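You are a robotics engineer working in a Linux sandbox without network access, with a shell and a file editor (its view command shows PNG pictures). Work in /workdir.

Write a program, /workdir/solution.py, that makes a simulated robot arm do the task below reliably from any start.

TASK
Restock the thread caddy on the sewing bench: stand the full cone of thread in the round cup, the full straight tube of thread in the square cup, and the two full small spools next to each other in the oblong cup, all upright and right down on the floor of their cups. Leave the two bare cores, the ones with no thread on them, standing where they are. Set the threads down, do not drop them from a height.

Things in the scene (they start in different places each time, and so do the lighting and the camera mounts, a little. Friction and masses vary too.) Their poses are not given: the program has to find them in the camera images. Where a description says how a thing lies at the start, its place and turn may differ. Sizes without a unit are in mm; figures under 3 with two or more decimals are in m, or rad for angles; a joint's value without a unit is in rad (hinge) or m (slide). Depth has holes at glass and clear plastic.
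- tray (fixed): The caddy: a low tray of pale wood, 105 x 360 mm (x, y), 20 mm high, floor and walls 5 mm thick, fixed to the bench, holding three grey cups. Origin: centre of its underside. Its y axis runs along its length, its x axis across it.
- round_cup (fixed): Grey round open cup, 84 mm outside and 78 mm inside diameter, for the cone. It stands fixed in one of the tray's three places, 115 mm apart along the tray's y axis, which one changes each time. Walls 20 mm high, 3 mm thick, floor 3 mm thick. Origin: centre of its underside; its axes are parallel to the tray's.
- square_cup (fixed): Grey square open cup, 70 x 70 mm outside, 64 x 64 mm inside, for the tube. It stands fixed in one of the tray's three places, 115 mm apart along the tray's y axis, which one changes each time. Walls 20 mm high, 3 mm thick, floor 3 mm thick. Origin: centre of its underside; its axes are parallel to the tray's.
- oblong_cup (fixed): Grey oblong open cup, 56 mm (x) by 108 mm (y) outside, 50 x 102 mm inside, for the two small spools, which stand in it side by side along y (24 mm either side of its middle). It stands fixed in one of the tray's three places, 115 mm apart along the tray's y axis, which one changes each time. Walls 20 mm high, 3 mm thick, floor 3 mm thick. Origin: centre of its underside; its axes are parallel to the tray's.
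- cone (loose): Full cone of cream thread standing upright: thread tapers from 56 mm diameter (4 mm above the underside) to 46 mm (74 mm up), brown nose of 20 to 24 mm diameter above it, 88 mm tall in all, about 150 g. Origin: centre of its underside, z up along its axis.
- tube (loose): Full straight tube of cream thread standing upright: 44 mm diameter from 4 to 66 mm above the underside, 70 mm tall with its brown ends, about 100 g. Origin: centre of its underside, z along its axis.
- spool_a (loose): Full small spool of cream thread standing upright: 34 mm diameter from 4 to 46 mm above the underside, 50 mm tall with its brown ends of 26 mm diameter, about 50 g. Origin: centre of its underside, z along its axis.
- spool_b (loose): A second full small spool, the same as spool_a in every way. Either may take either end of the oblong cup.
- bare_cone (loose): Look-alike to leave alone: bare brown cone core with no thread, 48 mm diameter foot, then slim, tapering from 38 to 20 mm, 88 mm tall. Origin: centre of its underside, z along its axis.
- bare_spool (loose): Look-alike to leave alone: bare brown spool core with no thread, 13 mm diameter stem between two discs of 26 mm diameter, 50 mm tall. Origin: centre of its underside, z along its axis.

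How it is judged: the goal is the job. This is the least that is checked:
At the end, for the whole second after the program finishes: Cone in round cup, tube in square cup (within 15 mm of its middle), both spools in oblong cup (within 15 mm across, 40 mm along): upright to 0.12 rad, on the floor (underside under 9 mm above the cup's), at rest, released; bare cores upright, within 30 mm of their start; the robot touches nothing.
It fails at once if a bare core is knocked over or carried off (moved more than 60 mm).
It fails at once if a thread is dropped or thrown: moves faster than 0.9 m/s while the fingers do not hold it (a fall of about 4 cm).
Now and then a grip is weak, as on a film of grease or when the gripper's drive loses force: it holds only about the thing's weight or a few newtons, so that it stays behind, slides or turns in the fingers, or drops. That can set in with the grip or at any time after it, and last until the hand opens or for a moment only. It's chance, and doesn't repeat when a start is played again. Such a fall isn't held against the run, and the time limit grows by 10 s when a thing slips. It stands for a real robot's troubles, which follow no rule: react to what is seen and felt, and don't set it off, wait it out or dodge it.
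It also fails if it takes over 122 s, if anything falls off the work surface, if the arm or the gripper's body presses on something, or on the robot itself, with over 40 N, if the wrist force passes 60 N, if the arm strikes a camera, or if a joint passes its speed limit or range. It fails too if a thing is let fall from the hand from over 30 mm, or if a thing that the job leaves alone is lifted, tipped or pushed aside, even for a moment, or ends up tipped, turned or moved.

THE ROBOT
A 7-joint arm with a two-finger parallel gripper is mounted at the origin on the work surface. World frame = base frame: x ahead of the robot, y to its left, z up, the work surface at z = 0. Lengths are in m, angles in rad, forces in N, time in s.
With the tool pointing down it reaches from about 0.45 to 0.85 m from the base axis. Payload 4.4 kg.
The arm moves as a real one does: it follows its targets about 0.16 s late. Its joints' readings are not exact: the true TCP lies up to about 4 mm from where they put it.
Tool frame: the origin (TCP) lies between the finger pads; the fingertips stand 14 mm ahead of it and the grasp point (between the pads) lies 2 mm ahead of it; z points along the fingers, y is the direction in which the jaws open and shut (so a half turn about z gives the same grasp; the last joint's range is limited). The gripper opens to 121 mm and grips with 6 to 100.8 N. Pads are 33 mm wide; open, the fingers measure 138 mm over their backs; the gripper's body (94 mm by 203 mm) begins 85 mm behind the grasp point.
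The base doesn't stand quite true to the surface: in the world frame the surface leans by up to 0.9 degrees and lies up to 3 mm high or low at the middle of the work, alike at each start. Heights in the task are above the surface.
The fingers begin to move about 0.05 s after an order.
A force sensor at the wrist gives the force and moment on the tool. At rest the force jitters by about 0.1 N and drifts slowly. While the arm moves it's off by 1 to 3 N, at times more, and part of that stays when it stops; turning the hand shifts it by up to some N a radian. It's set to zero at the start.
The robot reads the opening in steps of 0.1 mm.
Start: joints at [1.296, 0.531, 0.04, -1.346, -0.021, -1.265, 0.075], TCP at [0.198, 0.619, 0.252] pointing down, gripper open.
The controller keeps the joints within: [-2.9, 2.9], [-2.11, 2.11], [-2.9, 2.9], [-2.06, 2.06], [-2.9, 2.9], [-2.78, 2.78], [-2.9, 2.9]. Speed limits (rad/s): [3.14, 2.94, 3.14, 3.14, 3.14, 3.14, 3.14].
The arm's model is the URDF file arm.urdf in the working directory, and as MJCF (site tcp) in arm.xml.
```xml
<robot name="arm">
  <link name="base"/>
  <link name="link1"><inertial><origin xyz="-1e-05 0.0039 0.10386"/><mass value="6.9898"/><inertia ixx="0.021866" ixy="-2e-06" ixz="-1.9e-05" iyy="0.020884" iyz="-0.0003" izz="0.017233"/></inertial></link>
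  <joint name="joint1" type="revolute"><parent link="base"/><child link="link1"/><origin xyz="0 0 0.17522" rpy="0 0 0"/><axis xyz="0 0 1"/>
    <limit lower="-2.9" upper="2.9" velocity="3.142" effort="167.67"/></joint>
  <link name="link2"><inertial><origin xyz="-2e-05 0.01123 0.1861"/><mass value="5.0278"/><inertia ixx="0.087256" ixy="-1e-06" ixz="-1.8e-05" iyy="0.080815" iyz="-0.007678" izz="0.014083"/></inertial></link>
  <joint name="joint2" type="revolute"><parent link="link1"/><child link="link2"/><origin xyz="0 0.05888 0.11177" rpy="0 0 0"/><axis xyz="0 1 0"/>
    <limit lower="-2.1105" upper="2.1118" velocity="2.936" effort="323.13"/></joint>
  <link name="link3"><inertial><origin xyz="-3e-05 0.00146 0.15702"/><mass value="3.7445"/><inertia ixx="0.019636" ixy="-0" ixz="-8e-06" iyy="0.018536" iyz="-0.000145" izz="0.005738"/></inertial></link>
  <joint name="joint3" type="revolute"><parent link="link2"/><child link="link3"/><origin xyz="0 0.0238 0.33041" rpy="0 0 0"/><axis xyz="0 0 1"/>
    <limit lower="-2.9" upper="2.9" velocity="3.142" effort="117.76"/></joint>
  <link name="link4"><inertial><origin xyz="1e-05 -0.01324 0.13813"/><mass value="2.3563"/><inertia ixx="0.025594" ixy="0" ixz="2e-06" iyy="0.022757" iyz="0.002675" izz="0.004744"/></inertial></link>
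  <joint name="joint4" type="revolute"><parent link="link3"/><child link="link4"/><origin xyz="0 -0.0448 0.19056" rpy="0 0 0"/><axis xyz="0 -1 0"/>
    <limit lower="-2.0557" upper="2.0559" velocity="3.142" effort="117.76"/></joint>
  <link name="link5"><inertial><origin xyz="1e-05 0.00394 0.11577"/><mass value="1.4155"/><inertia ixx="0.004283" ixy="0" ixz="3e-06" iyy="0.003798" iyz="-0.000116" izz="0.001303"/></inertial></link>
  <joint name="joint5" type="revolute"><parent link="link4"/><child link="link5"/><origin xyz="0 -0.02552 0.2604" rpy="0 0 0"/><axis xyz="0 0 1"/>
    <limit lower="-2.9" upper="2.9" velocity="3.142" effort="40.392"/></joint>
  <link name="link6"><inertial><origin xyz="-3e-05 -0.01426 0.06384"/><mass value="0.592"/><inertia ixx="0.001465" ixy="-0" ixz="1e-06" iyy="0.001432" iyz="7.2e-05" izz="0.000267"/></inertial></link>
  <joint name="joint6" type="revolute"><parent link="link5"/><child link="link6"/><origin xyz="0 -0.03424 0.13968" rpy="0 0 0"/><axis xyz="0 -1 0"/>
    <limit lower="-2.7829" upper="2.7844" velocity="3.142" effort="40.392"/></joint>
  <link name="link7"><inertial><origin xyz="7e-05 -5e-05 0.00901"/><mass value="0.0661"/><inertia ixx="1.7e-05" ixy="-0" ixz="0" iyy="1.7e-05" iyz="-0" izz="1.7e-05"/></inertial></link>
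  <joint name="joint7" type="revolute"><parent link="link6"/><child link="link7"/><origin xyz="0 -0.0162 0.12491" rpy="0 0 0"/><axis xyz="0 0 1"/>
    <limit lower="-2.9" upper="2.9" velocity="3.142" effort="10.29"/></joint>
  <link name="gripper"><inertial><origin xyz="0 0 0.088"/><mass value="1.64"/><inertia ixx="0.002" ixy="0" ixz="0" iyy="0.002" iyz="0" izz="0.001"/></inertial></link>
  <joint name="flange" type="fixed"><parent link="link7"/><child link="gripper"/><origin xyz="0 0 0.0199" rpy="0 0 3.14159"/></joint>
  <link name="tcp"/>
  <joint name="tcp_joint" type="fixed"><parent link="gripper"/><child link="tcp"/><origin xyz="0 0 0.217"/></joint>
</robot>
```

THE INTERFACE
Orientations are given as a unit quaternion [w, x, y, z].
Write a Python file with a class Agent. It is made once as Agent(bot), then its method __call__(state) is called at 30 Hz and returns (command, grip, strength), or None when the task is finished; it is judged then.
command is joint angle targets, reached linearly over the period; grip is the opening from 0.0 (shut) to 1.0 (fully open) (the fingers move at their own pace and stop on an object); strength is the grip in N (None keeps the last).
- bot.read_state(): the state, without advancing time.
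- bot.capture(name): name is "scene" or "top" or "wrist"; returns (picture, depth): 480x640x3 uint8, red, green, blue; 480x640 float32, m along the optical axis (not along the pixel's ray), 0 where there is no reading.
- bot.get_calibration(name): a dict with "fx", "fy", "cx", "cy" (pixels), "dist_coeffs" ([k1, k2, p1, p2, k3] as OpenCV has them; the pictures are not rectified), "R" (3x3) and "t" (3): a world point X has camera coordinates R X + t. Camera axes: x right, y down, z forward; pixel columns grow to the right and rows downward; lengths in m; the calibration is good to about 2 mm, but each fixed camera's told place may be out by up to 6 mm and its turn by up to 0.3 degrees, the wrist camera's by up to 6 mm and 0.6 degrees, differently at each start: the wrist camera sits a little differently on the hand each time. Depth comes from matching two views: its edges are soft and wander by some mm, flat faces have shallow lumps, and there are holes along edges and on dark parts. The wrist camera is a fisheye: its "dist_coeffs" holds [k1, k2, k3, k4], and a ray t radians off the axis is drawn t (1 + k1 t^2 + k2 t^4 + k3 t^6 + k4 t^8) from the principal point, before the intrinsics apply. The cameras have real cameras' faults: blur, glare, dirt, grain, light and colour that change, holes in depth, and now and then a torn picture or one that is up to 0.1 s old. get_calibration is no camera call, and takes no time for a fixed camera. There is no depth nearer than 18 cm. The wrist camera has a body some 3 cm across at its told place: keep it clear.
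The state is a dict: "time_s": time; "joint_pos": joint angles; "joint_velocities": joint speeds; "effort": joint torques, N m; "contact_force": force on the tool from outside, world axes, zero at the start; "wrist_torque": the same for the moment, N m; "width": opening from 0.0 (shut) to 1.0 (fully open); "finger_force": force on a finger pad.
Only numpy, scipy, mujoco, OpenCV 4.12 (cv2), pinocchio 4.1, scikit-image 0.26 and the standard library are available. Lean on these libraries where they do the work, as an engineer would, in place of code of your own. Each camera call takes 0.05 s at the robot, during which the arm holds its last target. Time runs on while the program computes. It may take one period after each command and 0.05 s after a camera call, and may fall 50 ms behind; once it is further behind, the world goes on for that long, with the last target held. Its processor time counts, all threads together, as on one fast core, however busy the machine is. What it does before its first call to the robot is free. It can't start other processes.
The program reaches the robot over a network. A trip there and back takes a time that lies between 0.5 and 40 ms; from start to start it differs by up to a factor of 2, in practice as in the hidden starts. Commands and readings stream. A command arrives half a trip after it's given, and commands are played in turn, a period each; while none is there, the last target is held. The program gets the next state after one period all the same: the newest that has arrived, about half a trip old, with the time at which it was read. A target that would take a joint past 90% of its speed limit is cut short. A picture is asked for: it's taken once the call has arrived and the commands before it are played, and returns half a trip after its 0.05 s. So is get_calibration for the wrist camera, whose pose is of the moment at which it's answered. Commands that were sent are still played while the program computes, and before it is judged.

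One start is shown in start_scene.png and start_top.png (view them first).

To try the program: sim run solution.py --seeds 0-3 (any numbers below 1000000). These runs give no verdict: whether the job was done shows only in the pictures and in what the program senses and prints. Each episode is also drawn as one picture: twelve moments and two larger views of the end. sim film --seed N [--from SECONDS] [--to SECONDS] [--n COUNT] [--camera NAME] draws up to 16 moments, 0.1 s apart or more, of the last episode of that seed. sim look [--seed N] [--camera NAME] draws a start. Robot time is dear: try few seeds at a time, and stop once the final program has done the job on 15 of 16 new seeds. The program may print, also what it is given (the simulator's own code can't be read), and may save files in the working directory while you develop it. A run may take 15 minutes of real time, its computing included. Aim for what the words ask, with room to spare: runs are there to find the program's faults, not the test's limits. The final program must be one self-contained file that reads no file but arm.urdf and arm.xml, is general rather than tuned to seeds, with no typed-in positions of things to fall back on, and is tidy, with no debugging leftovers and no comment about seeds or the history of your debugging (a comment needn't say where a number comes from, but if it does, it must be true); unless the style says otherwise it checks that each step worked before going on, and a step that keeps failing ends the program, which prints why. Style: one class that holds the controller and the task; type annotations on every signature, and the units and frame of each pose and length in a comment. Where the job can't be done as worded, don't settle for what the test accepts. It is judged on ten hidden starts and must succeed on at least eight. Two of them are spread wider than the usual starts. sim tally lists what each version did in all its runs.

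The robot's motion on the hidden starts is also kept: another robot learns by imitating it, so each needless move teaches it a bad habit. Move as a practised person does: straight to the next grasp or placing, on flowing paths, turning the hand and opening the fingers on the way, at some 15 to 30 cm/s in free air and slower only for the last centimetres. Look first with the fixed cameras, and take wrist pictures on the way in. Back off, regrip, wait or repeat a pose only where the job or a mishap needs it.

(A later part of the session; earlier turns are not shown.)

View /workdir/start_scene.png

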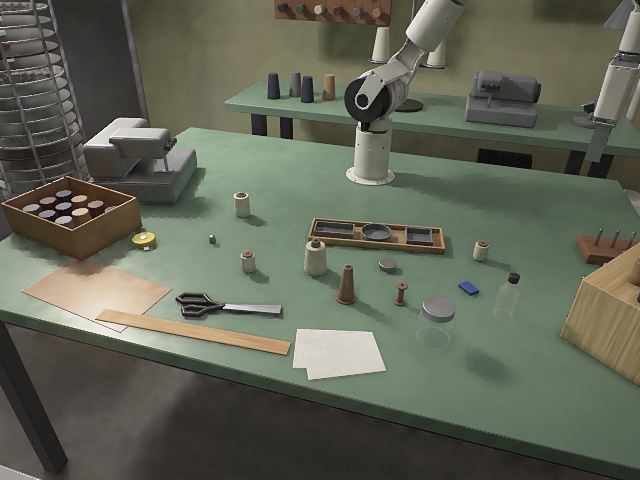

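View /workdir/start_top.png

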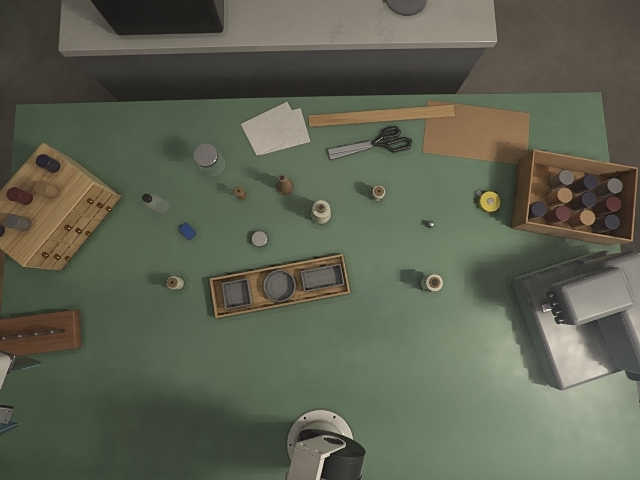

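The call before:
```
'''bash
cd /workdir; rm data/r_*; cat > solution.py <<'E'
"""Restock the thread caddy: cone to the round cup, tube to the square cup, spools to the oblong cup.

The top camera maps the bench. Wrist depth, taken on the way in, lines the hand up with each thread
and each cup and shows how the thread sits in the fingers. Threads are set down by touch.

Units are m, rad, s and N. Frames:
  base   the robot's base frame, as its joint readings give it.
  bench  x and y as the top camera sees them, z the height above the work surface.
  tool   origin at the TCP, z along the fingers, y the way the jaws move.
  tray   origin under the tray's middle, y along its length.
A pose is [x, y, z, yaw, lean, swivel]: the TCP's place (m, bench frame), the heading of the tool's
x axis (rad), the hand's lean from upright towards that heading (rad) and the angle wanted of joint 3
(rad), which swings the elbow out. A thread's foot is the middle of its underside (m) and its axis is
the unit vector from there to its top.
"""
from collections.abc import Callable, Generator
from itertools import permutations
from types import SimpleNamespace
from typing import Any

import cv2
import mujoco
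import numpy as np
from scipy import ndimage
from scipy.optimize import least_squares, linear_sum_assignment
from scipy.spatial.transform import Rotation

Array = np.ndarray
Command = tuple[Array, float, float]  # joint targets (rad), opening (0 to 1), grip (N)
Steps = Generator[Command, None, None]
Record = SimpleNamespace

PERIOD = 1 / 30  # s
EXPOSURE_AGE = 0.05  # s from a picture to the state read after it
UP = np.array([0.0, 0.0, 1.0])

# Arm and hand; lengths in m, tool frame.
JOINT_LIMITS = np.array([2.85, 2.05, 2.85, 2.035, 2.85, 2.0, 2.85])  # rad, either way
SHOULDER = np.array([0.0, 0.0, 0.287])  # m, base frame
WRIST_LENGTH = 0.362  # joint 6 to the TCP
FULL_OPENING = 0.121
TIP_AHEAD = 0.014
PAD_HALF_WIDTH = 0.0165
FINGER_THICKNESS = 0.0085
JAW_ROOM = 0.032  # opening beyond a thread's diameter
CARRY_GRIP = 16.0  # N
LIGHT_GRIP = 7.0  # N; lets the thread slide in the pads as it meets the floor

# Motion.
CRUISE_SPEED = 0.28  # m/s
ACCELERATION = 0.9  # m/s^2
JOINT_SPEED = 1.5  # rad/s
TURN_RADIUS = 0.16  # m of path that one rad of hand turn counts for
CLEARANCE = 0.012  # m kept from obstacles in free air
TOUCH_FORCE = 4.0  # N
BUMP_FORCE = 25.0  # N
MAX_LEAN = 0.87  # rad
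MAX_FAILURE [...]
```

                    joints = self._trace(route)
                    if joints is not None:
                        return Record(poses=route, joints=joints)
        return None

    def _routes(self, goal: Array, opening: float, descent: float, obstacles: Array) -> list[Array]:
        """Clear routes (rows of poses) to a goal pose, best first. Each rises, crosses in a line or
        a gentle bow, and comes straight down (m), with the corners rounded."""
        start, span = self.pose, goal - self.pose
        reach = np.linalg.norm(span[:2])
        length = np.hypot(reach, TURN_RADIUS * np.linalg.norm(span[3:5]))
        if length < 0.012:
            return [np.linspace(start, goal, 16)]
        body = self._hand_points([self._width(), opening])
        rise = 0.0
        if self.held:
            body = np.vstack([body, self._thread_points(self.held.thread.kind, self.held.foot, self.held.axis)])
            rise = max(0.0, 0.02 - (body @ self._turn(start)[2]).min() - start[2])
        share = (1 - np.cos(np.linspace(0, np.pi, 41))) / 2
        corner = min(0.07, length / 2)
        rounding = (1 - np.sqrt(np.minimum(share * length / corner, 1))) ** 2
        extras = np.arange(0, 0.22, 0.012)
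        least = min(0.024, length / 3)
        extra0 = (extras + least * (start[2] < 0.1))[:, None, None]
        extra1 = (extras + least * (descent > 0))[None, :, None]
        found = []
        for bow in (0.0, -0.12, 0.12, -0.25, 0.25):
            track = start + share[:, None] * span
            track[:, :2] += np.outer(4 * bow * share * (1 - share), [-span[1], span[0]])
            need = self._lowest(track, body, obstacles) + CLEARANCE
            heights = ((max(start[2] + rise, need[0]) + extra0) * (1 - share)
                       + (max(goal[2] + descent, need[-1]) + extra1) * share
                       - np.minimum(extra0, 0.036) * rounding - np.minimum(extra1, 0.036) * rounding[::-1])
            climb = np.where((heights > need - 1e-6).all(-1), heights.mean(-1) + heights.max(-1), np.inf)
            if np.isinf(climb.min()):
                continue
            track[:, 2] = heights[np.unravel_index(climb.argmin(), climb.shape)]
            cost = 1.2 * climb.min() + np.linalg.norm(np.diff(track[:, :2], axis=0), axis=1).sum()
            if self.held:
                gaps = np.linalg.norm(track[8:-8, None, :2] - self.bystanders, axis=2)
                cost += 2 * np.maximum(0.08 - gaps.min(0), 0).sum()
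            route = np.vstack([np.linspace(start, track[0], 7), track[1:-1], np.linspace(track[-1], goal, 14)])
            found.append((cost, route[np.r_[True, self._path_steps(route) > 1e-5]]))
        return [found[i][1] for i in np.argsort([cost for cost, _ in found])]

    def _path_steps(self, poses: Array) -> Array:
        """Length of each step along rows of poses (m), counting the hand's turn."""
        return np.linalg.norm(np.diff(poses[:, :5], axis=0) * [1, 1, 1, TURN_RADIUS, TURN_RADIUS], axis=1)

    def _reaches(self, goal: Array) -> bool:
        """Whether the joints can take up a goal pose, coming from the present one."""
        joints = self.joints
        for pose in np.linspace(self.pose, goal, 9)[1:]:
            joints, _ = self._inverse(pose, self.shift, joints, 1)
        return self._inverse(goal, self.shift, joints, 5)[1]

    def _trace(self, route: Array) -> Array | None:
        """Joint angles (rad) along a route, or None if the arm can't follow it."""
        joints = [self.joints]
        for pose in route[1:]:
            step, good = self._inverse(pose, self.shift, joints[-1], 3)
            if not good or abs(step - joints[-1]).max() > 0.5:
                return None
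            joints.append(step)
        return np.array(joints)

    def _timing(self, path: Record, end_speed: float) -> tuple[Array, Array]:
        """Poses one period apart along a path, and the way left at each (m). The hand slows to the
        given speed (m/s) over the last centimetres."""
        steps = np.maximum(self._path_steps(path.poses), 1e-6)
        way = np.r_[0, np.cumsum(steps)]
        directions = np.diff(path.poses[:, :3], axis=0) / steps[:, None]
        bend = 2 * np.linalg.norm(np.diff(directions, axis=0), axis=1) / (steps[1:] + steps[:-1])
        joint_rate = abs(np.diff(path.joints, axis=0)).max(1) / steps
        speed = np.minimum(CRUISE_SPEED, end_speed + 4.0 * (way[-1] - way))
        speed[1:-1] = np.minimum(speed[1:-1], np.sqrt(1.5 * ACCELERATION / np.maximum(bend, 1e-6)))
        speed[1:] = np.minimum(speed[1:], JOINT_SPEED / np.maximum(joint_rate, 1e-6))
        speed[0], speed[-1] = 0.0, min(end_speed, 0.02)
        for i, step in enumerate(steps):
            speed[i + 1] = min(speed[i + 1], np.sqrt(speed[i] ** 2 + 2 * ACCELERATION * step))
        for i, step in reversed(list(enumerate(steps))):
            speed[i] = min(speed[i], np.sqrt(speed[i + 1] ** 2 + 2 * ACCELERATION * step))
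        times = np.r_[0, np.cumsum(2 * steps / (speed[1:] + speed[:-1]))]
        ticks = np.linspace(0, times[-1], int(times[-1] / PERIOD) + 2)
        leg = np.minimum(np.searchsorted(times, ticks, "right") - 1, len(steps) - 1)
        spent = ticks - times[leg]
        gone = way[leg] + speed[leg] * spent + (np.diff(speed) / np.diff(times))[leg] * spent ** 2 / 2
        return np.column_stack([np.interp(gone, way, column) for column in path.poses.T]), way[-1] - gone

    def _hand_points(self, openings: list[float]) -> Array:
        """Points on the fingers, at each of these openings (m), and on the hand (m, tool frame)."""
        sides = [sign * (gap / 2 + back) for gap in openings for sign in (-1, 1) for back in (0, FINGER_THICKNESS)]
        across = np.linspace(-0.1015, 0.1015, 11)
        grids = [([-PAD_HALF_WIDTH, 0, PAD_HALF_WIDTH], sides, [TIP_AHEAD, -0.01, -0.04]),  # fingers
                 (np.linspace(-0.047, 0.047, 6), across, [-0.083]),  # the body's face
                 ([-0.047, 0.047], across, [-0.11, -0.15, -0.2]),  # its sides
                 ([0.09], [-0.01, 0.03], [-0.18]),  # camera
                 ([-0.07, 0.07], [-0.07, 0, 0.07], [-0.27, -0.35, -0.43])]  # wrist
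        return np.vstack([np.stack(np.meshgrid(*grid), -1).reshape(-1, 3) for grid in grids])

    def _thread_points(self, kind: str, foot: Array, axis: Array) -> Array:
        """Points on a thread (m), in the frame of its foot and axis."""
        outline = THREADS[kind].outline
        rings = np.vstack([outline, (outline[3] + outline[4]) / 2])
        first = np.cross(axis, np.eye(3)[abs(axis).argmin()])
        first /= np.linalg.norm(first)
        angles = np.linspace(0, 2 * np.pi, 16, endpoint=False)[:, None]
        spokes = np.cos(angles) * first + np.sin(angles) * np.cross(axis, first)
        return (foot + rings[:, 1, None, None] * axis + rings[:, 0, None, None] * spokes).reshape(-1, 3)

    def _lowest(self, poses: Array, points: Array, obstacles: Array) -> Array:
        """For each pose, the least TCP height (m) at which the points (m, tool frame) clear a map."""
        placed = points @ self._turn(poses).transpose(0, 2, 1)
        return (self._lookup(obstacles, placed[..., :2] + poses[:, None, :2]) - placed[..., 2]).max(1)

    def _obstacles(self, without: Record | None, margin: float) -> Array:
        """Height map (m) of all that is known but one thread, widened by a margin (m)."""
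        heights = self.clutter.copy()
        for thread in self.threads:
            if thread is not without and not thread.lost:
                points = self._thread_points(thread.kind, thread.foot, thread.axis)
                mask = np.zeros(MAP_SHAPE, np.uint8)
                cv2.fillConvexPoly(mask, cv2.convexHull(self._cells(points)[:, ::-1].copy()), 1)
                np.maximum(heights, mask * np.float32(points[:, 2].max()), out=heights)
        size = 2 * round(margin / CELL) + 1
        return cv2.dilate(heights, cv2.getStructuringElement(cv2.MORPH_ELLIPSE, (size, size)))

    def _cells(self, points: Array) -> Array:
        """Map cells (row, column) under points (m, bench frame)."""
        cells = np.rint((points[..., :2] - MAP_CORNER) / CELL).astype(np.int32)
        return np.clip(cells, 0, np.array(MAP_SHAPE, np.int32) - 1)

    def _lookup(self, grid: Array, points: Array) -> Array:
        """A map's values under points (m, bench frame)."""
        cells = self._cells(points)
        return grid[cells[..., 0], cells[..., 1]]

    # ------------------------------------------------------------------ moving

    def _follow(self, path: Record, end_speed: float, looks: list[float],
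                line_up: Callable[[Record], bool] | None) -> Steps:
        """Run along a path, down to a speed (m/s) at its end. With each of the given ways left (m),
        take a wrist picture and let line_up correct the aim. Brakes and raises on a slip or a bump."""
        poses, left = self._timing(path, end_speed)
        ticks, last = np.arange(len(poses)), len(poses) - 1
        looks = list(looks)
        clock, pace, trouble = 0.0, 1.0, ""
        start_force = path.free_force = self._force()
        try:
            while clock < last and not (trouble and pace == 0):
                if looks and not trouble and np.interp(clock, ticks, left) <= looks[0]:
                    looks.pop(0)
                    self._aim(line_up)
                    path.free_force = self._force()
                if self.held and abs(self._width() - self.held.width) > 0.003:
                    trouble = "it is slipping"
                if np.linalg.norm(self._force() - start_force) > BUMP_FORCE and clock > 12:
                    yield self._yield_to_contact()
                    raise RuntimeError("the hand met something")
                if self.held and not looks and self._tcp()[2] - poses[-1, 2] - self.nudge[2] < 0.014:
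                    self.strength = LIGHT_GRIP
                    if self._force()[2] - path.free_force[2] > 1.5 * TOUCH_FORCE:
                        break
                unmade = np.linalg.norm((self.shift + self.nudge - self.eased[1])[:2])
                pace = max(pace - 0.25, 0.0) if trouble else np.clip(1.4 - unmade / 0.008, 0.3, 1.0)
                clock = min(clock + pace, last)
                yield self._command(np.array([np.interp(clock, ticks, column) for column in poses.T]))
        finally:
            path.nudge, self.nudge = self.nudge, np.zeros(3)
            self.pose[:3] += path.nudge
            self.eased -= path.nudge
        if trouble:
            raise RuntimeError(trouble)

    def _aim(self, line_up: Callable[[Record], bool]) -> None:
        """Correct the aim from a wrist picture. One that shows the bench at an odd height was taken
        earlier than it seems, unless the next shows the same."""
        previous = np.inf
        for _ in range(4):
            view = self._look()
            timely = abs(view.rise) < (0.003 if self.registered else 0.006) or abs(view.rise - previous) < 0.0015
            previous = view.rise
            if timely and line_up(view):
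                self.shift[2] += view.rise
                self.registered = True
                return
        raise RuntimeError("the wrist camera does not show what was expected")

    def _feel_down(self, limit: float, free_force: Array) -> Steps:
        """Creep down, by no more than a limit (m), until the force (N, base frame) has risen."""
        self.strength = LIGHT_GRIP
        bottom = self.pose[2] - limit
        for _ in range(int(limit / 0.012 / PERIOD) + 10):
            if self._force()[2] - free_force[2] > TOUCH_FORCE:
                yield self._yield_to_contact()
                return
            if self._width() < 0.012:
                raise RuntimeError("it slipped out of the fingers")
            pose = self.pose.copy()
            pose[2] = max(bottom, pose[2] - 0.012 * PERIOD)
            yield self._command(pose)

    def _yield_to_contact(self) -> Command:
        """Take the height the hand has actually reached as its target."""
        pose = self.pose.copy()
        pose[2] = max(pose[2], self._tcp()[2] - self.nudge[2])
        return self._command(pose)

    def _arrive(self, within: float) -> Steps:
        """Let the arm catch up with its target to within a distance (m)."""
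        for _ in range(20):
            if np.linalg.norm(self._tcp() - self.pose[:3]) < within:
                return
            yield self._command(self.pose)

    def _pause(self, duration: float) -> Steps:
        """Hold still for a time (s)."""
        for _ in range(round(duration / PERIOD)):
            yield self._command(self.pose)

    def _close(self) -> Steps:
        """Shut the fingers and wait until they have stopped."""
        start = self._width()
        self.opening, self.strength = 0.0, CARRY_GRIP
        for _ in range(45):
            width = self._width()
            yield self._command(self.pose)
            if width < start - 0.003 and abs(self._width() - width) < 0.0004:
                if self.state["finger_force"] > 0.5 * CARRY_GRIP or width < 0.005:
                    return

    def _open(self, opening: float) -> Steps:
        """Order an opening (m) and wait until the fingers have let go."""
        start = self._width()
        self.opening, self.strength = opening, CARRY_GRIP
        for _ in range(20):
            yield self._command(self.pose)
            if self._width() > start + 0.002:
                return

    def _command(self, pose: Array) -> Command:
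        """The next command for a pose, easing in any change of shift or nudge."""
        self.pose = pose.copy()
        self.eased[0] += 0.5 * (self.shift + self.nudge - self.eased[0])
        self.eased[1] += 0.5 * (self.eased[0] - self.eased[1])
        step = self._inverse(pose, self.eased[1], self.joints, 3)[0] - self.joints
        self.joints = self.joints + step / max(1.0, abs(step).max() / (1.4 * JOINT_SPEED * PERIOD))
        return self.joints, self.opening / FULL_OPENING, self.strength

    def _width(self) -> float:
        """The measured opening, m."""
        return self.state["width"] * FULL_OPENING

    def _force(self) -> Array:
        """The force on the tool, N, base frame."""
        return np.array(self.state["contact_force"])

    def _tcp(self) -> Array:
        """The measured TCP, m, bench frame."""
        return self._to_bench(self._forward(self.state["joint_pos"])[0])

    # ------------------------------------------------------------------ kinematics

    def _forward(self, joints: Array) -> tuple[Array, Array]:
        """The TCP (m) and the tool's rotation matrix, base frame, at these joint angles (rad)."""
        self.data.qpos[:] = joints
        mujoco.mj_kinematics(self.model, self.data)
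        return self.data.site_xpos[0].copy(), self.data.site_xmat[0].reshape(3, 3).copy()

    def _inverse(self, pose: Array, shift: Array, joints: Array, rounds: int) -> tuple[Array, bool]:
        """Step joint angles (rad) towards a pose moved by a shift (m), and say if they reach it.
        At a joint limit the swivel gives way first, then the hand's attitude, last its place."""
        target = pose[:3] + shift + UP * self._surface(pose)
        wanted = self._turn(pose)
        weights = np.array([1, 1, 1, 0.05, 0.05, 0.05, 0.002])
        jacobian, quaternion, twist = np.zeros((7, 7)), np.zeros(4), np.zeros(3)
        jacobian[6, 2] = 1.0
        for _ in range(rounds):
            tcp, turn = self._forward(joints)
            mujoco.mj_comPos(self.model, self.data)
            mujoco.mj_jacSite(self.model, self.data, jacobian[:3], jacobian[3:6], 0)
            mujoco.mju_mat2Quat(quaternion, (wanted @ turn.T).ravel())
            mujoco.mju_quat2Vel(twist, quaternion, 1.0)
            error = np.concatenate([target - tcp, twist, pose[5:] - joints[2]])
            slopes = jacobian * weights[:, None]
            normal, pull = slopes.T @ slopes + 1e-6 * np.eye(7), slopes.T @ (error * weights)
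            step = np.linalg.solve(normal, pull)
            allowed = np.clip(joints + step, -JOINT_LIMITS, JOINT_LIMITS) - joints
            pinned = abs(allowed - step) > 1e-9
            if pinned.any():
                step = np.linalg.solve(normal + np.diag(1e3 * pinned), pull + 1e3 * pinned * allowed)
            joints = np.clip(joints + step / max(1.0, abs(step).max() / 0.5), -JOINT_LIMITS, JOINT_LIMITS)
        return joints, np.linalg.norm(error[:3]) < 0.002 and np.linalg.norm(error[3:6]) < 0.07

    def _turn(self, poses: Array) -> Array:
        """Rotation matrices, tool to bench frame, of one pose or of rows of poses."""
        cos_y, sin_y, cos_l, sin_l = (f(poses[..., i]) for i in (3, 4) for f in (np.cos, np.sin))
        return np.array([[cos_y * cos_l, sin_y * cos_l, -sin_l],
                         [sin_y, -cos_y, 0 * cos_y],
                         [-cos_y * sin_l, -sin_y * sin_l, -cos_l]]).T

    def _surface(self, point: Array) -> float:
        """Height (m, base frame) that the surface's slope gives it under a point (m)."""
        return self.slope @ (point[:2] - self.tray[:2])

    def _to_bench(self, point: Array) -> Array:
        """A point (m) near the hand, from base to bench frame."""
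        return point - self.shift - UP * self._surface(point)

    def _heading(self, angle: float) -> Array:
        """The level unit vector at an angle (rad) from x."""
        return np.array([np.cos(angle), np.sin(angle)])

    def _tilt(self, axis: Array) -> float:
        """Angle (rad) from upright of an axis in the bench frame."""
        return np.arccos(np.clip(axis[2], -1, 1))

    def _held_tilt(self) -> float:
        """Tilt (rad) the held thread would have towards the hand's heading with the hand upright."""
        return np.arctan2(self.held.axis[0], -self.held.axis[2])

    def _track_held(self, tcp: Array, turn: Array) -> None:
        """Note where the held thread is, given the TCP (m) and the tool's rotation, bench frame."""
        self.held.thread.foot = tcp + turn @ self.held.foot
        self.held.thread.axis = turn @ self.held.axis

    # ------------------------------------------------------------------ the fixed cameras

    def _camera(self, name: str) -> Record:
        """A camera's lens, the unit-depth ray of each pixel used, and its place (m) and rotation:
        in the base frame for a fixed camera, in the tool frame for the wrist camera."""
        if name not in self.cameras:
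            told = self.bot.get_calibration(name)
            lens = np.array([[told["fx"], 0, told["cx"]], [0, told["fy"], told["cy"]], [0, 0, 1]])
            bend, turn = np.array(told["dist_coeffs"], float), np.array(told["R"]).T
            place = -turn @ told["t"]
            stride, undistort = 1, cv2.undistortPoints
            if name == "wrist":
                stride, undistort = 2, cv2.fisheye.undistortPoints
                tcp, tool = self._forward(self.bot.read_state()["joint_pos"])
                place, turn = (place - tcp) @ tool, tool.T @ turn
            pixels = np.stack(np.meshgrid(np.arange(0.0, 640, stride), np.arange(0.0, 480, stride)), -1)
            flat = undistort(pixels.reshape(-1, 1, 2), lens, bend).reshape(pixels.shape)
            rays = np.dstack([flat, np.ones(flat.shape[:2])]) @ turn.T
            self.cameras[name] = Record(lens=lens, bend=bend, turn=turn, place=place, rays=rays)
        return self.cameras[name]

    def _fixed_view(self, name: str) -> Record:
        """A fixed camera's picture and depth (m), each pixel's point (m, bench frame; height -1
        where there is no reading) and the surface's slope."""
        camera = self._camera(name)
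        picture, depth = self.bot.capture(name)
        points = camera.rays * depth[..., None] + camera.place
        sample = points[::4, ::4].reshape(-1, 3)
        work = (abs(sample[:, 0] - 0.55) < 0.3) & (abs(sample[:, 1]) < 0.45) & (abs(sample[:, 2]) < 0.04)
        plane = self._fit_plane(sample[work])
        points[..., 2] -= points[..., :2] @ plane[:2] + plane[2]
        points[depth == 0, 2] = -1.0
        return Record(picture=picture, depth=depth, points=points, slope=plane[:2])

    def _fit_plane(self, points: Array) -> Array:
        """(a, b, c) of the plane z = a x + b y + c that most of the points (m) lie in."""
        if len(points) < 100:
            raise RuntimeError("the camera does not show the bench")
        terms = np.c_[points[:, :2], np.ones(len(points))]
        plane = np.array([0, 0, np.median(points[:, 2])])
        for band in (0.008, 0.004, 0.003, 0.002):
            near = abs(points[:, 2] - terms @ plane) < band
            plane = np.linalg.lstsq(terms[near], points[near, 2], rcond=None)[0]
        return plane

    def _survey(self) -> None:
        """Find the caddy, the threads and everything in the way with the top camera."""
        for attempt in range(4):
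            try:
                view = self._fixed_view("top")
                self.slope = view.slope
                raised = self._without_arm(view) & (view.points[..., 2] > 0.006)
                self._find_caddy(view.points[raised])
                self._find_things(view, raised)
                return
            except RuntimeError:
                if attempt == 3:
                    raise

    def _without_arm(self, view: Record) -> Array:
        """Mask of the pixels of a fixed view that lie on the map and don't show the robot."""
        tcp, _ = self._forward(self.state["joint_pos"])
        chain = np.vstack([np.zeros(3), self.data.xpos[2:], tcp])
        high = view.points[..., 2] > 0.11
        points = view.points[high]
        close = np.zeros(len(points), bool)
        for start, end in zip(chain, chain[1:]):
            share = np.clip((points - start) @ (end - start) / np.sum((end - start) ** 2), 0, 1)
            close |= np.linalg.norm(points - start - share[:, None] * (end - start), axis=1) < 0.12
        arm = np.zeros(high.shape, np.uint8)
        arm[high] = close
        inside = view.points[..., :2] - MAP_CORNER
        return ((cv2.dilate(arm, np.ones((13, 13), np.uint8)) == 0)
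                & (inside > 0).all(-1) & (inside < CELL * np.array(MAP_SHAPE)).all(-1))

    def _height_map(self, points: Array) -> Array:
        """Map of the highest of the points (m, bench frame) over each cell."""
        heights = np.zeros(MAP_SHAPE, np.float32)
        np.maximum.at(heights, tuple(self._cells(points).T), points[:, 2].astype(np.float32))
        return heights

    def _find_caddy(self, points: Array) -> None:
        """Locate the tray and tell the order of its cups from raised points (m, bench frame)."""
        heights = self._height_map(points)
        low = np.where(heights < 0.03, np.minimum(heights, 0.012), -0.004).astype(np.float32)
        low = cv2.resize(low, None, fx=0.5, fy=0.5, interpolation=cv2.INTER_AREA)
        offsets = np.stack(np.mgrid[-36:37, -36:37], -1).reshape(-1, 2) * 2 * CELL
        best = -np.inf
        for angle in np.radians(np.arange(-90, 90, 5)):
            beyond = (abs(self._to_tray(offsets, np.array([0, 0, angle]))) - TRAY_RIM).max(1)
            template = np.select([beyond < -0.007, beyond < 0.005, beyond < 0.022], [0.4, 1.0, -1.0])
            match = cv2.matchTemplate(low, template.reshape(73, 73).astype(np.float32), cv2.TM_CCORR)
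            if match.max() > best:
                cell = np.array(np.unravel_index(match.argmax(), match.shape))
                best, tray = match.max(), np.r_[(cell + 36.25) * 2 * CELL + MAP_CORNER, angle]
        rims = points[(points[:, 2] > 0.0125) & (points[:, 2] < 0.03)]
        rims = rims[(abs(self._to_tray(rims, tray)) < TRAY_RIM + 0.02).all(1)]
        if len(rims) < 300:
            raise RuntimeError("the top camera does not show the tray")
        tray, _ = self._fit_caddy(rims, tray, {}, 0.003)
        orders = [dict(zip(CUP_RIMS, places)) for places in permutations(CUP_PLACES)]
        misses = [np.minimum(self._rim_gaps(rims, tray, cups), 0.008).mean() for cups in orders]
        self.cups = orders[np.argmin(misses)]
        self.tray, share = self._fit_caddy(rims, tray, self.cups, 0.003)
        if share < 0.75:
            raise RuntimeError("the top camera does not show the cups clearly")

    def _to_tray(self, points: Array, tray: Array) -> Array:
        """x and y in the tray frame (m) of points in the bench frame, for a tray at (x, y, turn)."""
        cos, sin = self._heading(tray[2])
        return (points[:, :2] - tray[:2]) @ np.array([[cos, -sin], [sin, cos]])

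    def _rim_gaps(self, points: Array, tray: Array, cups: dict[str, float]) -> Array:
        """Level distance (m) of points (m, bench frame) from the nearest wall of tray or cups."""
        local = self._to_tray(points, tray)
        gaps = abs((abs(local) - TRAY_RIM).max(1))
        for kind, place in cups.items():
            around = abs(local - [0, place])
            if kind == "cone":
                around = np.linalg.norm(around, axis=1, keepdims=True)
            gaps = np.minimum(gaps, abs((around - CUP_RIMS[kind]).max(1)))
        return gaps

    def _fit_caddy(self, rims: Array, tray: Array, cups: dict[str, float], noise: float) -> tuple[Array, float]:
        """Refine the tray's (x, y, turn) on rim points (m, bench frame) of a given noise (m).
        Also gives the share of the points that fit."""
        rims = rims[::len(rims) // 900 + 1]

        def misfit(change: Array) -> Array:
            return np.r_[self._rim_gaps(rims, tray + change, cups), change * [0.1, 0.1, 0.05]]

        fit = least_squares(misfit, np.zeros(3), loss="cauchy", f_scale=noise, x_scale=[1, 1, 6], max_nfev=20)
        return tray + fit.x, np.mean(fit.fun[:-3] < 2 * noise)

    def _find_things(self, view: Record, raised: Array) -> None:
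        """Tell the threads from the cores and other standing things, and map what stays put."""
        points, green = view.points[raised], view.picture[raised][:, 1].astype(float)
        areas = (view.depth[raised] / self._camera("top").lens[0, 0]) ** 2
        heights = self._height_map(points)
        smooth = cv2.GaussianBlur(cv2.dilate(heights, np.ones((2, 2), np.uint8)), (0, 0), 2.0)
        peaks = np.argwhere((smooth == ndimage.maximum_filter(smooth, 15)) & (smooth > 0.03)) * CELL + MAP_CORNER
        centres, looks = [], []
        for centre in peaks[(abs(np.linalg.norm(peaks, axis=1) - 0.62) < 0.32) & (abs(peaks[:, 1]) < 0.56)]:
            near = np.flatnonzero((abs(points[:, :2] - centre) < 0.06).all(1))
            own = np.linalg.norm(points[near, :2] - centre, axis=1) < 0.02
            top = np.percentile(points[near[own], 2], 95)
            near = near[points[near, 2] > 0.7 * top]
            for _ in range(3):
                away = np.linalg.norm(points[near, :2] - centre, axis=1)
                upper = near[away < 0.032]
                centre = points[upper, :2].mean(0)
            crowded = np.sum((away > 0.034) & (away < 0.044)) > 60
            if not crowded and all(np.linalg.norm(centre - other) > 0.03 for other in centres):
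                median, bright = np.percentile(green[upper], [50, 90])
                centres.append(centre)
                looks.append([top, 2 * np.sqrt(areas[upper].sum() / np.pi), bright / max(median, 1)])
        if len(centres) < len(LOOKS):
            raise RuntimeError("the top camera does not show all the threads and cores")
        expected = np.array([look[1:] for look in LOOKS])
        unlike = (((expected[:, None] - np.array(looks)) / LOOK_SPREAD) ** 2).sum(-1)
        matches = linear_sum_assignment(np.minimum(unlike, 60))[1][:4]
        if unlike[range(4), matches].max() > 25:
            raise RuntimeError("the top camera does not show all four threads")
        self.threads = [Record(kind=look[0], foot=np.r_[centres[i], 0.0], axis=UP, spot=None, placed=False,
                               lost=False, tries=0, failures=0) for look, i in zip(LOOKS, matches)]
        others = [i for i in range(len(centres)) if i not in matches]
        self.bystanders = np.array([centres[i] for i in others])
        self._map_clutter(heights, [looks[i] for i in others])

    def _map_clutter(self, heights: Array, looks: list[list[float]]) -> None:
        """Clear a height map (m) of noise and threads, and draw in the caddy and the bystanders,
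        given their heights and widths (m): depth misses thin walls, glass and feet."""
        heights = cv2.morphologyEx(cv2.dilate(heights, np.ones((2, 2), np.uint8)), cv2.MORPH_OPEN,
                                   np.ones((3, 3), np.uint8))
        spots = np.stack(np.indices(MAP_SHAPE), -1).reshape(-1, 2) * CELL + MAP_CORNER
        flat = heights.reshape(-1)
        for thread in self.threads:
            flat[np.hypot(*(spots - thread.foot[:2]).T) < THREADS[thread.kind].radius + 0.014] = 0.0
        beyond = (abs(self._to_tray(spots, self.tray)) - TRAY_RIM).max(1)
        caddy = np.flatnonzero(beyond < 0.008)
        walls = self._rim_gaps(spots[caddy], self.tray, self.cups) < 0.003
        flat[caddy] = np.where(walls, np.where(beyond[caddy] < -0.004, CUP_HEIGHT, TRAY_HEIGHT),
                               CUP_FLOOR * (beyond[caddy] < 0))
        for centre, (top, width, _) in zip(self.bystanders, looks):
            disc = np.hypot(*(spots - centre).T) < max(width / 2 + 0.003, 0.022 if top > 0.07 else 0.016)
            flat[disc] = np.maximum(flat[disc], top)
        self.clutter = heights

    def _spot_from_above(self, thread: Record) -> bool:
        """Put a lost thread at the largest new thing that the top camera shows, if there is one."""
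        view = self._fixed_view("top")
        heights = view.points[..., 2]
        new = (self._without_arm(view) & (heights < 0.11)
               & (heights > np.maximum(self._lookup(self._obstacles(thread, 0.009), view.points) + 0.008, 0.022)))
        blobs = self._blobs(new, 40)
        if blobs:
            thread.foot = np.r_[view.points[blobs[0]][:, :2].mean(0), 0.0]
        return bool(blobs)

    def _blobs(self, mask: Array, least: int) -> list[Array]:
        """Masks of the three largest patches of a mask that have at least so many pixels."""
        labels, _ = ndimage.label(cv2.morphologyEx(mask.astype(np.uint8), cv2.MORPH_CLOSE, np.ones((3, 3), np.uint8)))
        sizes = np.bincount(labels[mask], minlength=1)
        return [mask & (labels == label) for label in np.argsort(-sizes)[:3] if sizes[label] >= least]

    # ------------------------------------------------------------------ the wrist camera

    def _project(self, points: Array) -> Array:
        """Wrist picture pixels (column, row) of points (m, tool frame)."""
        camera = self._camera("wrist")
        seen = (points - camera.place) @ camera.turn
        flat = (seen[:, :2] / seen[:, 2:]).reshape(-1, 1, 2)
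        return cv2.fisheye.distortPoints(flat, camera.lens, camera.bend).reshape(-1, 2)

    def _calibrate_wrist(self) -> None:
        """Correct the wrist camera's place on the hand from where the open fingers show."""
        camera = self._camera("wrist")
        picture = np.sqrt(cv2.GaussianBlur(self.bot.capture("wrist")[0].astype(np.float32), (0, 0), 0.7) + 4)
        slides = np.stack(np.mgrid[-18:18.1:0.5, -18:18.1:0.5], -1).reshape(-1, 1, 2)  # pixels
        tips, seen = [], []
        for side in (-1, 1):
            inner, outer = side * self._width() / 2, side * (self._width() / 2 + FINGER_THICKNESS)
            pad = self._project(np.linspace([0.0, inner, TIP_AHEAD], [0.014, inner, TIP_AHEAD], 12))
            back = self._project(np.linspace([0.016, outer, 0.011], [0.016, outer, -0.02], 12))
            edge = np.vstack([pad, back])
            outward = np.repeat([[-side, 0.0], [side * 0.6, -0.8]], 12, axis=0)
            inside, outside, beyond = (
                cv2.remap(picture, (edge + slides + outward * reach).astype(np.float32), None, cv2.INTER_LINEAR)
                for reach in (-1.2, 1.2, 3.6))
            step, texture = np.linalg.norm(inside - outside, axis=2), np.linalg.norm(outside - beyond, axis=2)
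            score = (np.sqrt(step) - np.sqrt(texture)).mean(1)
            tips.append([0.014, inner, TIP_AHEAD])
            seen.append(self._project(np.array(tips[-1:]))[0] + slides[score.argmax(), 0])

        def misfit(change: Array) -> Array:
            return (self._project(np.array(tips) - change) - seen).ravel()

        fit = least_squares(misfit, np.zeros(3))
        if abs(fit.fun).max() < 3 and np.linalg.norm(fit.x) < 0.011:
            camera.place = camera.place + fit.x
        else:
            print("The fingers do not show clearly: using the wrist camera's told place.")

    def _look(self) -> Record:
        """A wrist view, levelled on the bench it shows: the picture, each point in the tool and the
        bench frame (m), which of them are off the fingers, the TCP (m) and the tool's rotation in the
        bench frame, and how much higher (m) the bench shows than expected."""
        camera = self._camera("wrist")
        before = self.bot.read_state()
        picture, depth = self.bot.capture("wrist")
        self.state = after = self.bot.read_state()
        blend = EXPOSURE_AGE / 2 / max(after["time_s"] - before["time_s"], EXPOSURE_AGE)
        rates = (1 - blend) * np.array(after["joint_velocities"]) + blend * np.array(before["joint_velocities"])
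        tcp, turn = self._forward(after["joint_pos"] - EXPOSURE_AGE * rates)
        tcp = self._to_bench(tcp)
        depth = depth[::2, ::2]
        tool = camera.rays * depth[..., None] + camera.place
        sample = tool[::3, ::3][depth[::3, ::3] > 0] @ turn.T
        plane = self._fit_plane(sample[(abs(sample[:, 2] + tcp[2]) < 0.03) & (abs(sample[:, :2]) < 0.3).all(1)])
        turn = Rotation.from_rotvec([-plane[1], plane[0], 0]).as_matrix() @ turn
        rise, tcp[2] = tcp[2] + plane[2], -plane[2]
        jaws = [min(before["width"], after["width"]), max(before["width"], after["width"])]
        fingers = ((tool[..., 2] < TIP_AHEAD + 0.005) & (abs(tool[..., 0]) < PAD_HALF_WIDTH + 0.004)
                   & (abs(tool[..., 1]) > jaws[0] * FULL_OPENING / 2 - 0.003)
                   & (abs(tool[..., 1]) < jaws[1] * FULL_OPENING / 2 + FINGER_THICKNESS + 0.005))
        return Record(picture=picture, tool=tool, points=tool @ turn.T + tcp, usable=(depth > 0) & ~fingers,
                      tcp=tcp, turn=turn, rise=rise)

    def _unexplained(self, view: Record, thread: Record, among: Array) -> Array:
        """Mask of those points of a wrist view that stand above all that is known but one thread."""
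        among = among & view.usable & (view.points[..., 2] > 0.005)
        points = view.points[among]
        among[among] = points[:, 2] > self._lookup(self._obstacles(thread, 0.006), points) + 0.005
        return among

    def _fit_thread(self, kind: str, points: Array, guesses: list[tuple[Array, Array]]) -> tuple[Array, Array] | None:
        """A thread's foot (m) and axis from points on it (m), all in one frame, starting from some
        (foot, axis) guesses. None if the points don't look like that thread."""
        if len(points) < 120:
            return None
        points = points[::len(points) // 250 + 1]
        outline, half = THREADS[kind].outline, THREADS[kind].height / 2
        corners, edges = outline[:-1], np.diff(outline, axis=0)

        def misfit(change: Array, middle: Array, axis: Array) -> Array:
            axis = axis + change[3:] / half
            axis = axis / np.linalg.norm(axis)
            offsets = points - middle - change[:3]
            along = offsets @ axis
            radial = np.sqrt(np.maximum((offsets ** 2).sum(1) - along ** 2, 0))
            out, up = radial[:, None] - corners[:, 0], along[:, None] + half - corners[:, 1]
            share = np.clip((out * edges[:, 0] + up * edges[:, 1]) / (edges ** 2).sum(1), 0, 1)
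            gaps = np.hypot(out - share * edges[:, 0], up - share * edges[:, 1]).min(1)
            return np.concatenate([gaps, 0.1 * change])

        best = None
        for foot, axis in guesses:
            middle = foot + half * axis
            fit = least_squares(misfit, np.zeros(6), args=(middle, axis), loss="soft_l1", f_scale=0.001,
                                x_scale=0.01, max_nfev=16, ftol=2e-3)
            if best is None or fit.cost < best.cost:
                axis = axis + fit.x[3:] / half
                best = Record(cost=fit.cost, middle=middle + fit.x[:3], axis=axis / np.linalg.norm(axis),
                              share=np.mean(fit.fun[:-6] < 0.0015))
            if best.share > 0.93:
                break
        return (best.middle - half * best.axis, best.axis) if best.share > 0.75 else None

    def _measure(self, view: Record, thread: Record) -> tuple[Array, Array] | None:
        """Foot (m) and axis, bench frame, of a free thread that is about where it is thought to be."""
        shape = THREADS[thread.kind]
        middle = thread.foot + thread.axis * shape.height / 2
        near = (abs(view.points[..., :2] - middle[:2]) < 0.06).all(-1)
        blobs = self._blobs(self._unexplained(view, thread, near), 120)
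        if not blobs:
            return None
        points = view.points[blobs[np.argmin([np.linalg.norm(view.points[b].mean(0) - middle) for b in blobs])]]
        guesses = [(thread.foot, thread.axis)]
        if self._tilt(thread.axis) < 0.2:
            top = points[points[:, 2] > np.percentile(points[:, 2], 98) - 0.008]
            guesses.insert(0, (np.r_[top[:, :2].mean(0), thread.foot[2]], UP))
        return self._fit_thread(thread.kind, points, guesses)

    def _see_thread(self, view: Record, thread: Record) -> bool:
        """Update a free thread's foot and axis from a wrist view, if it shows there."""
        found = self._measure(view, thread)
        if found:
            thread.foot, thread.axis = found
        return bool(found)

    def _search(self, view: Record, thread: Record) -> bool:
        """Look for a thread anywhere in a wrist view and in any attitude."""
        shape = THREADS[thread.kind]
        axes = [UP] + [np.r_[np.sin(tilt) * self._heading(bearing), np.cos(tilt)]
                       for tilt in (1.5, 0.7) for bearing in np.arange(8) * np.pi / 4]
        for blob in self._blobs(self._unexplained(view, thread, view.points[..., 2] < 0.13), 150):
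            points = view.points[blob]
            top = np.percentile(points[:, 2], 98)
            guesses = []
            for axis in axes:
                below = shape.height / 2 * axis[2] + shape.radius * np.hypot(*axis[:2])
                guesses.append((np.r_[points[:, :2].mean(0), top - below] - axis * shape.height / 2, axis))
            found = self._fit_thread(thread.kind, points, guesses)
            if found:
                thread.foot, thread.axis = found
                return True
        return False

    def _see_held(self, view: Record) -> bool:
        """Update how the held thread sits in the hand, if the wrist view shows it."""
        held = self.held
        between = (abs(view.tool[..., 1]) < self._width() / 2) & (abs(view.tool[..., ::2]) < 0.08).all(-1)
        blobs = self._blobs(self._unexplained(view, held.thread, between), 120)
        if not blobs:
            return False
        guesses = [(turn.apply(held.foot + slide * UP), turn.apply(held.axis))
                   for turn in Rotation.from_euler("y", [[0], [0.5], [-0.5], [1.1], [-1.1]])
                   for slide in (0.0, 0.015)]
        found = self._fit_thread(held.thread.kind, view.tool[blobs[0]], guesses)
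        if found:
            held.foot, held.axis = found
            self._track_held(view.tcp, view.turn)
        return bool(found)

    def _line_up_on_thread(self, view: Record, thread: Record) -> bool:
        """Shift the bench frame so that a standing thread is where the wrist view shows it."""
        found = self._measure(view, thread)
        if not found or self._tilt(found[1]) > 0.25:
            return False
        hold = THREADS[thread.kind].hold
        error = (found[0] + hold * found[1] - thread.foot - hold * thread.axis)[:2]
        if np.linalg.norm(error) > 0.025:
            return False
        self.shift[:2] += error
        return True

    def _line_up_on_cup(self, view: Record, spot: Array) -> bool:
        """Shift the bench frame so that a spot in a cup (m, bench frame) is where the view shows it."""
        rims = view.points[view.usable & (abs(view.points[..., 2] - 0.023) < 0.006)]
        rims = rims[(self._rim_gaps(rims, self.tray, self.cups) < 0.014)
                    & (np.linalg.norm(rims[:, :2] - spot[:2], axis=1) < 0.16)]
        if len(rims) < 100:
            return False
        tray, share = self._fit_caddy(rims, self.tray, self.cups, 0.0015)
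        error = (self._to_tray(spot[None], self.tray) - self._to_tray(spot[None], tray))[0]
        if share < 0.6 or np.linalg.norm(error) > 0.015:
            return False
        self.shift[:2] += error[0] * self._heading(tray[2]) + error[1] * self._heading(tray[2] + np.pi / 2)
        return True
E
cat > off.py <<'E'
from common import *
import solution as S, time, sys
class Bot:
    def __init__(s,d,k): s.d=d; s.k=k
    def read_state(s): return s.d['state']
    def capture(s,n): return s.d[n][s.k]
    def get_calibration(s,n): return s.d[n+'_cal']
if __name__=='__main__':
  D=load(); ims=[]
  for i,d in enumerate(D):
    for k in range(3):
        a=S.Agent(Bot(d,k)); t=time.process_time()
        a._survey(); t1=time.process_time(); p0=a._camera('wrist').place.copy(); a._calibrate_wrist(); t2=time.process_time(); a._choose_posture(); a._choose_order(); t3=time.process_time()
        print(i,a.tray,''.join(k[0] for k in sorted(a.cups,key=a.cups.get)),[(t.kind[0],*(t.foot[:2]*1e3).round().astype(int).tolist()) for t in a.threads],len(a.bystanders),((a._camera('wrist').place-p0)*1e3).round(1),'%.2f %.2f'%(a.work_yaw,a.work_swivel),'t %.2f %.2f %.2f'%(t1-t,t2-t1,t3-t2))
    ims.append(col(a._obstacles(None,0),0,.15)[::-1,::-1])
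  cv2.imwrite('a.png',np.vstack([np.hstack(ims[3*i:3*i+3]) for i in range(3)]))
E
OMP_NUM_THREADS=1 OPENBLAS_NUM_THREADS=1 python off.py
```

View /workdir/a.png

```text
0 [ 0.4568  0.0055 -0.195 ] tcs [('s', 556, 283), ('c', 634, 37), ('t', 573, -145), ('s', 664, -123)] 4 [ 1.7 -1.8  3.4] 1.38 -0.51 t 0.16 0.03 0.00
0 [ 0.4569  0.0043 -0.1955] tcs [('s', 556, 282), ('c', 634, 36), ('t', 573, -145), ('s', 664, -123)] 4 [ 1.7 -1.8  3.4] 1.38 -0.50 t 0.15 0.03 0.01
0 [ 0.457   0.0048 -0.1957] tcs [('s', 555, 283), ('c', 633, 37), ('t', 573, -146), ('s', 664, -123)] 4 [ 1.7 -1.8  3.4] 1.38 -0.51 t 0.14 0.03 0.00
1 [ 0.4851  0.0534 -0.1715] cst [('s', 488, 303), ('c', 635, 38), ('s', 454, -233), ('t', 625, -302)] 4 [-3.3 -0.5 -2.9] 1.40 -0.30 t 0.15 0.03 0.00
1 [ 0.4852  0.0533 -0.1729] cst [('s', 486, 303), ('c', 634, 38), ('s', 455, -234), ('t', 626, -302)] 4 [-3.3 -0.5 -2.9] 1.40 -0.30 t 0.14 0.03 0.00
1 [ 0.4849  0.053  -0.1717] cst [('s', 487, 302), ('c', 635, 38), ('s', 455, -233), ('t', 626, -302)] 4 [-3.3 -0.5 -2.9] 1.40 -0.30 t 0.15 0.03 0.00
2 [ 0.5642 -0.0024  0.0334] stc [('s', 525, 342), ('s', 354, -365), ('c', 573, -311), ('t', 682, 121)] 4 [-2.  -0.3  4.1] 1.60 0.00 t 0.14 0.03 0.00
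2 [ 0.5636 -0.0031  0.0363] stc [('s', 525, 343), ('s', 352, -366), ('c', 572, -311), ('t', 683, 120)] 4 [-2.  -0.3  4.1] 1.61 0.00 t 0.14 0.03 0.00
2 [ 0.5632 -0.0024  0.0387] stc [('s', 526, 343), ('s', 354, -365), ('c', 573, -312), ('t', 682, 122)] 4 [-2.  -0.3  4.1] 1.61 0.00 t 0.14 0.03 0.00
3 [ 0.5782 -0.0056  0.1795] cst [('c', 393, 249), ('t', 507, -206), ('s', 566, 263), ('s', 671, 29)] 4 [0.8 3.5 2.7] 1.75 0.00 t 0.15 0.03 0.00
3 [ 0.5781 -0.0051  0.1792] cst [('c', 393, 249), ('t', 506, -206), ('s', 563, 262), ('s', 671, 29)] 5 [0.8 3.5 2.7] 1.75 0.00 t 0.15 0.03 0.00
3 [ 0.5783 -0.0049  0.178 ] cst [('c', 392, 249), ('t', 506, -206), ('s', 564, 264), ('s', 671, 30)] 5 [0.8 3.5 2.7] 1.75 0.00 t 0.15 0.03 0.00
4 [ 0.463   0.0887 -0.1659] sct [('s', 375, 236), ('c', 598, 6), ('s', 556, -92), ('t', 598, -145)] 4 [ 2.9 -2.2 -1.6] 1.40 -0.55 t 0.14 0.03 0.00
4 [ 0.4632  0.0887 -0.1638] sct [('s', 375, 234), ('c', 599, 5), ('s', 554, -93), ('t', 599, -146)] 4 [ 2.9 -2.2 -1.6] 1.41 -0.55 t 0.14 0.03 0.00
4 [ 0.4633  0.0888 -0.166 ] sct [('s', 375, 234), ('c', 597, 6), ('s', 555, -93), ('t', 599, -146)] 4 [ 2.9 -2.2 -1.6] 1.40 -0.55 t 0.15 0.03 0.00
The fingers do not show clearly: using the wrist camera's told place.
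5 [ 0.4866  0.0135 -0.1121] stc [('c', 531, 294), ('s', 699, 20), ('s', 486, -338), ('t', 599, -133)] 4 [0. 0. 0.] 1.46 -0.19 t 0.13 0.03 0.00
The fingers do not show clearly: using the wrist camera's told place.
5 [ 0.487   0.0136 -0.1103] stc [('c', 531, 294), ('s', 699, 21), ('s', 483, -338), ('t', 598, -134)] 4 [0. 0. 0.] 1.46 -0.18 t 0.14 0.03 0.00
The fingers do not show clearly: using the wrist camera's told place.
5 [ 0.4874  0.0132 -0.1095] stc [('c', 531, 295), ('s', 697, 20), ('s', 484, -337), ('t', 598, -133)] 4 [0. 0. 0.] 1.46 -0.18 t 0.13 0.03 0.00
6 [ 0.5199  0.0251 -0.092 ] tcs [('s', 554, 445), ('s', 644, 119), ('c', 559, 306), ('t', 563, -262)] 4 [-6.8 -2.3 -0.7] 1.48 0.00 t 0.14 0.03 0.00
6 [ 0.5201  0.025  -0.0914] tcs [('s', 553, 443), ('s', 645, 121), ('c', 558, 307), ('t', 563, -263)] 4 [-6.8 -2.1 -0.2] 1.48 0.00 t 0.14 0.03 0.00
6 [ 0.5197  0.0244 -0.0931] tcs [('s', 553, 443), ('s', 644, 119), ('c', 558, 308), ('t', 563, -262)] 4 [-6.8 -2.1 -0.2] 1.48 0.00 t 0.14 0.03 0.00
The fingers do not show clearly: using the wrist camera's told place.
7 [ 0.4202  0.0501 -0.049 ] sct [('s', 565, 234), ('s', 419, -313), ('c', 560, 11), ('t', 696, -27)] 4 [0. 0. 0.] 1.52 -0.83 t 0.14 0.03 0.00
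The fingers do not show clearly: using the wrist camera's told place.
7 [ 0.4201  0.0498 -0.0527] sct [('s', 565, 235), ('s', 421, -313), ('c', 559, 12), ('t', 695, -27)] 4 [0. 0. 0.] 1.52 -0.84 t 0.14 0.03 0.00
7 [ 0.4196  0.0506 -0.0506] sct [('s', 565, 236), ('s', 421, -312), ('c', 559, 12), ('t', 694, -28)] 4 [-1.3 -2.4  4.6] 1.52 -0.84 t 0.15 0.03 0.00
8 [0.427  0.0258 0.1073] sct [('t', 340, 369), ('s', 552, 172), ('s', 590, -2), ('c', 542, -216)] 4 [-0.   0.6  0.1] 1.68 -0.72 t 0.15 0.03 0.00
8 [0.4271 0.026  0.1102] sct [('t', 339, 371), ('s', 553, 169), ('s', 590, -2), ('c', 542, -216)] 4 [-0.9  2.8 10.1] 1.68 -0.72 t 0.15 0.03 0.00
8 [0.4267 0.0262 0.1073] sct [('t', 340, 370), ('s', 553, 170), ('s', 589, -2), ('c', 543, -216)] 4 [-0.   0.6  0.1] 1.68 -0.72 t 0.15 0.04 0.00
The fingers do not show clearly: using the wrist camera's told place.
9 [ 0.5097 -0.0034  0.1044] cts [('t', 586, 290), ('c', 396, -289), ('s', 680, -228), ('s', 652, -10)] 4 [0. 0. 0.] 1.68 0.00 t 0.13 0.03 0.00
9 [ 0.5097 -0.004   0.1016] cts [('t', 585, 291), ('c', 396, -289), ('s', 680, -230), ('s', 653, -10)] 4 [-2.4 -3.4  2.3] 1.67 0.00 t 0.13 0.03 0.00
The fingers do not show clearly: using the wrist camera's told place.
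9 [ 0.51   -0.0038  0.1052] cts [('t', 587, 291), ('c', 396, -289), ('s', 680, -228), ('s', 653, -10)] 4 [0. 0. 0.] 1.68 0.00 t 0.13 0.03 0.00
```

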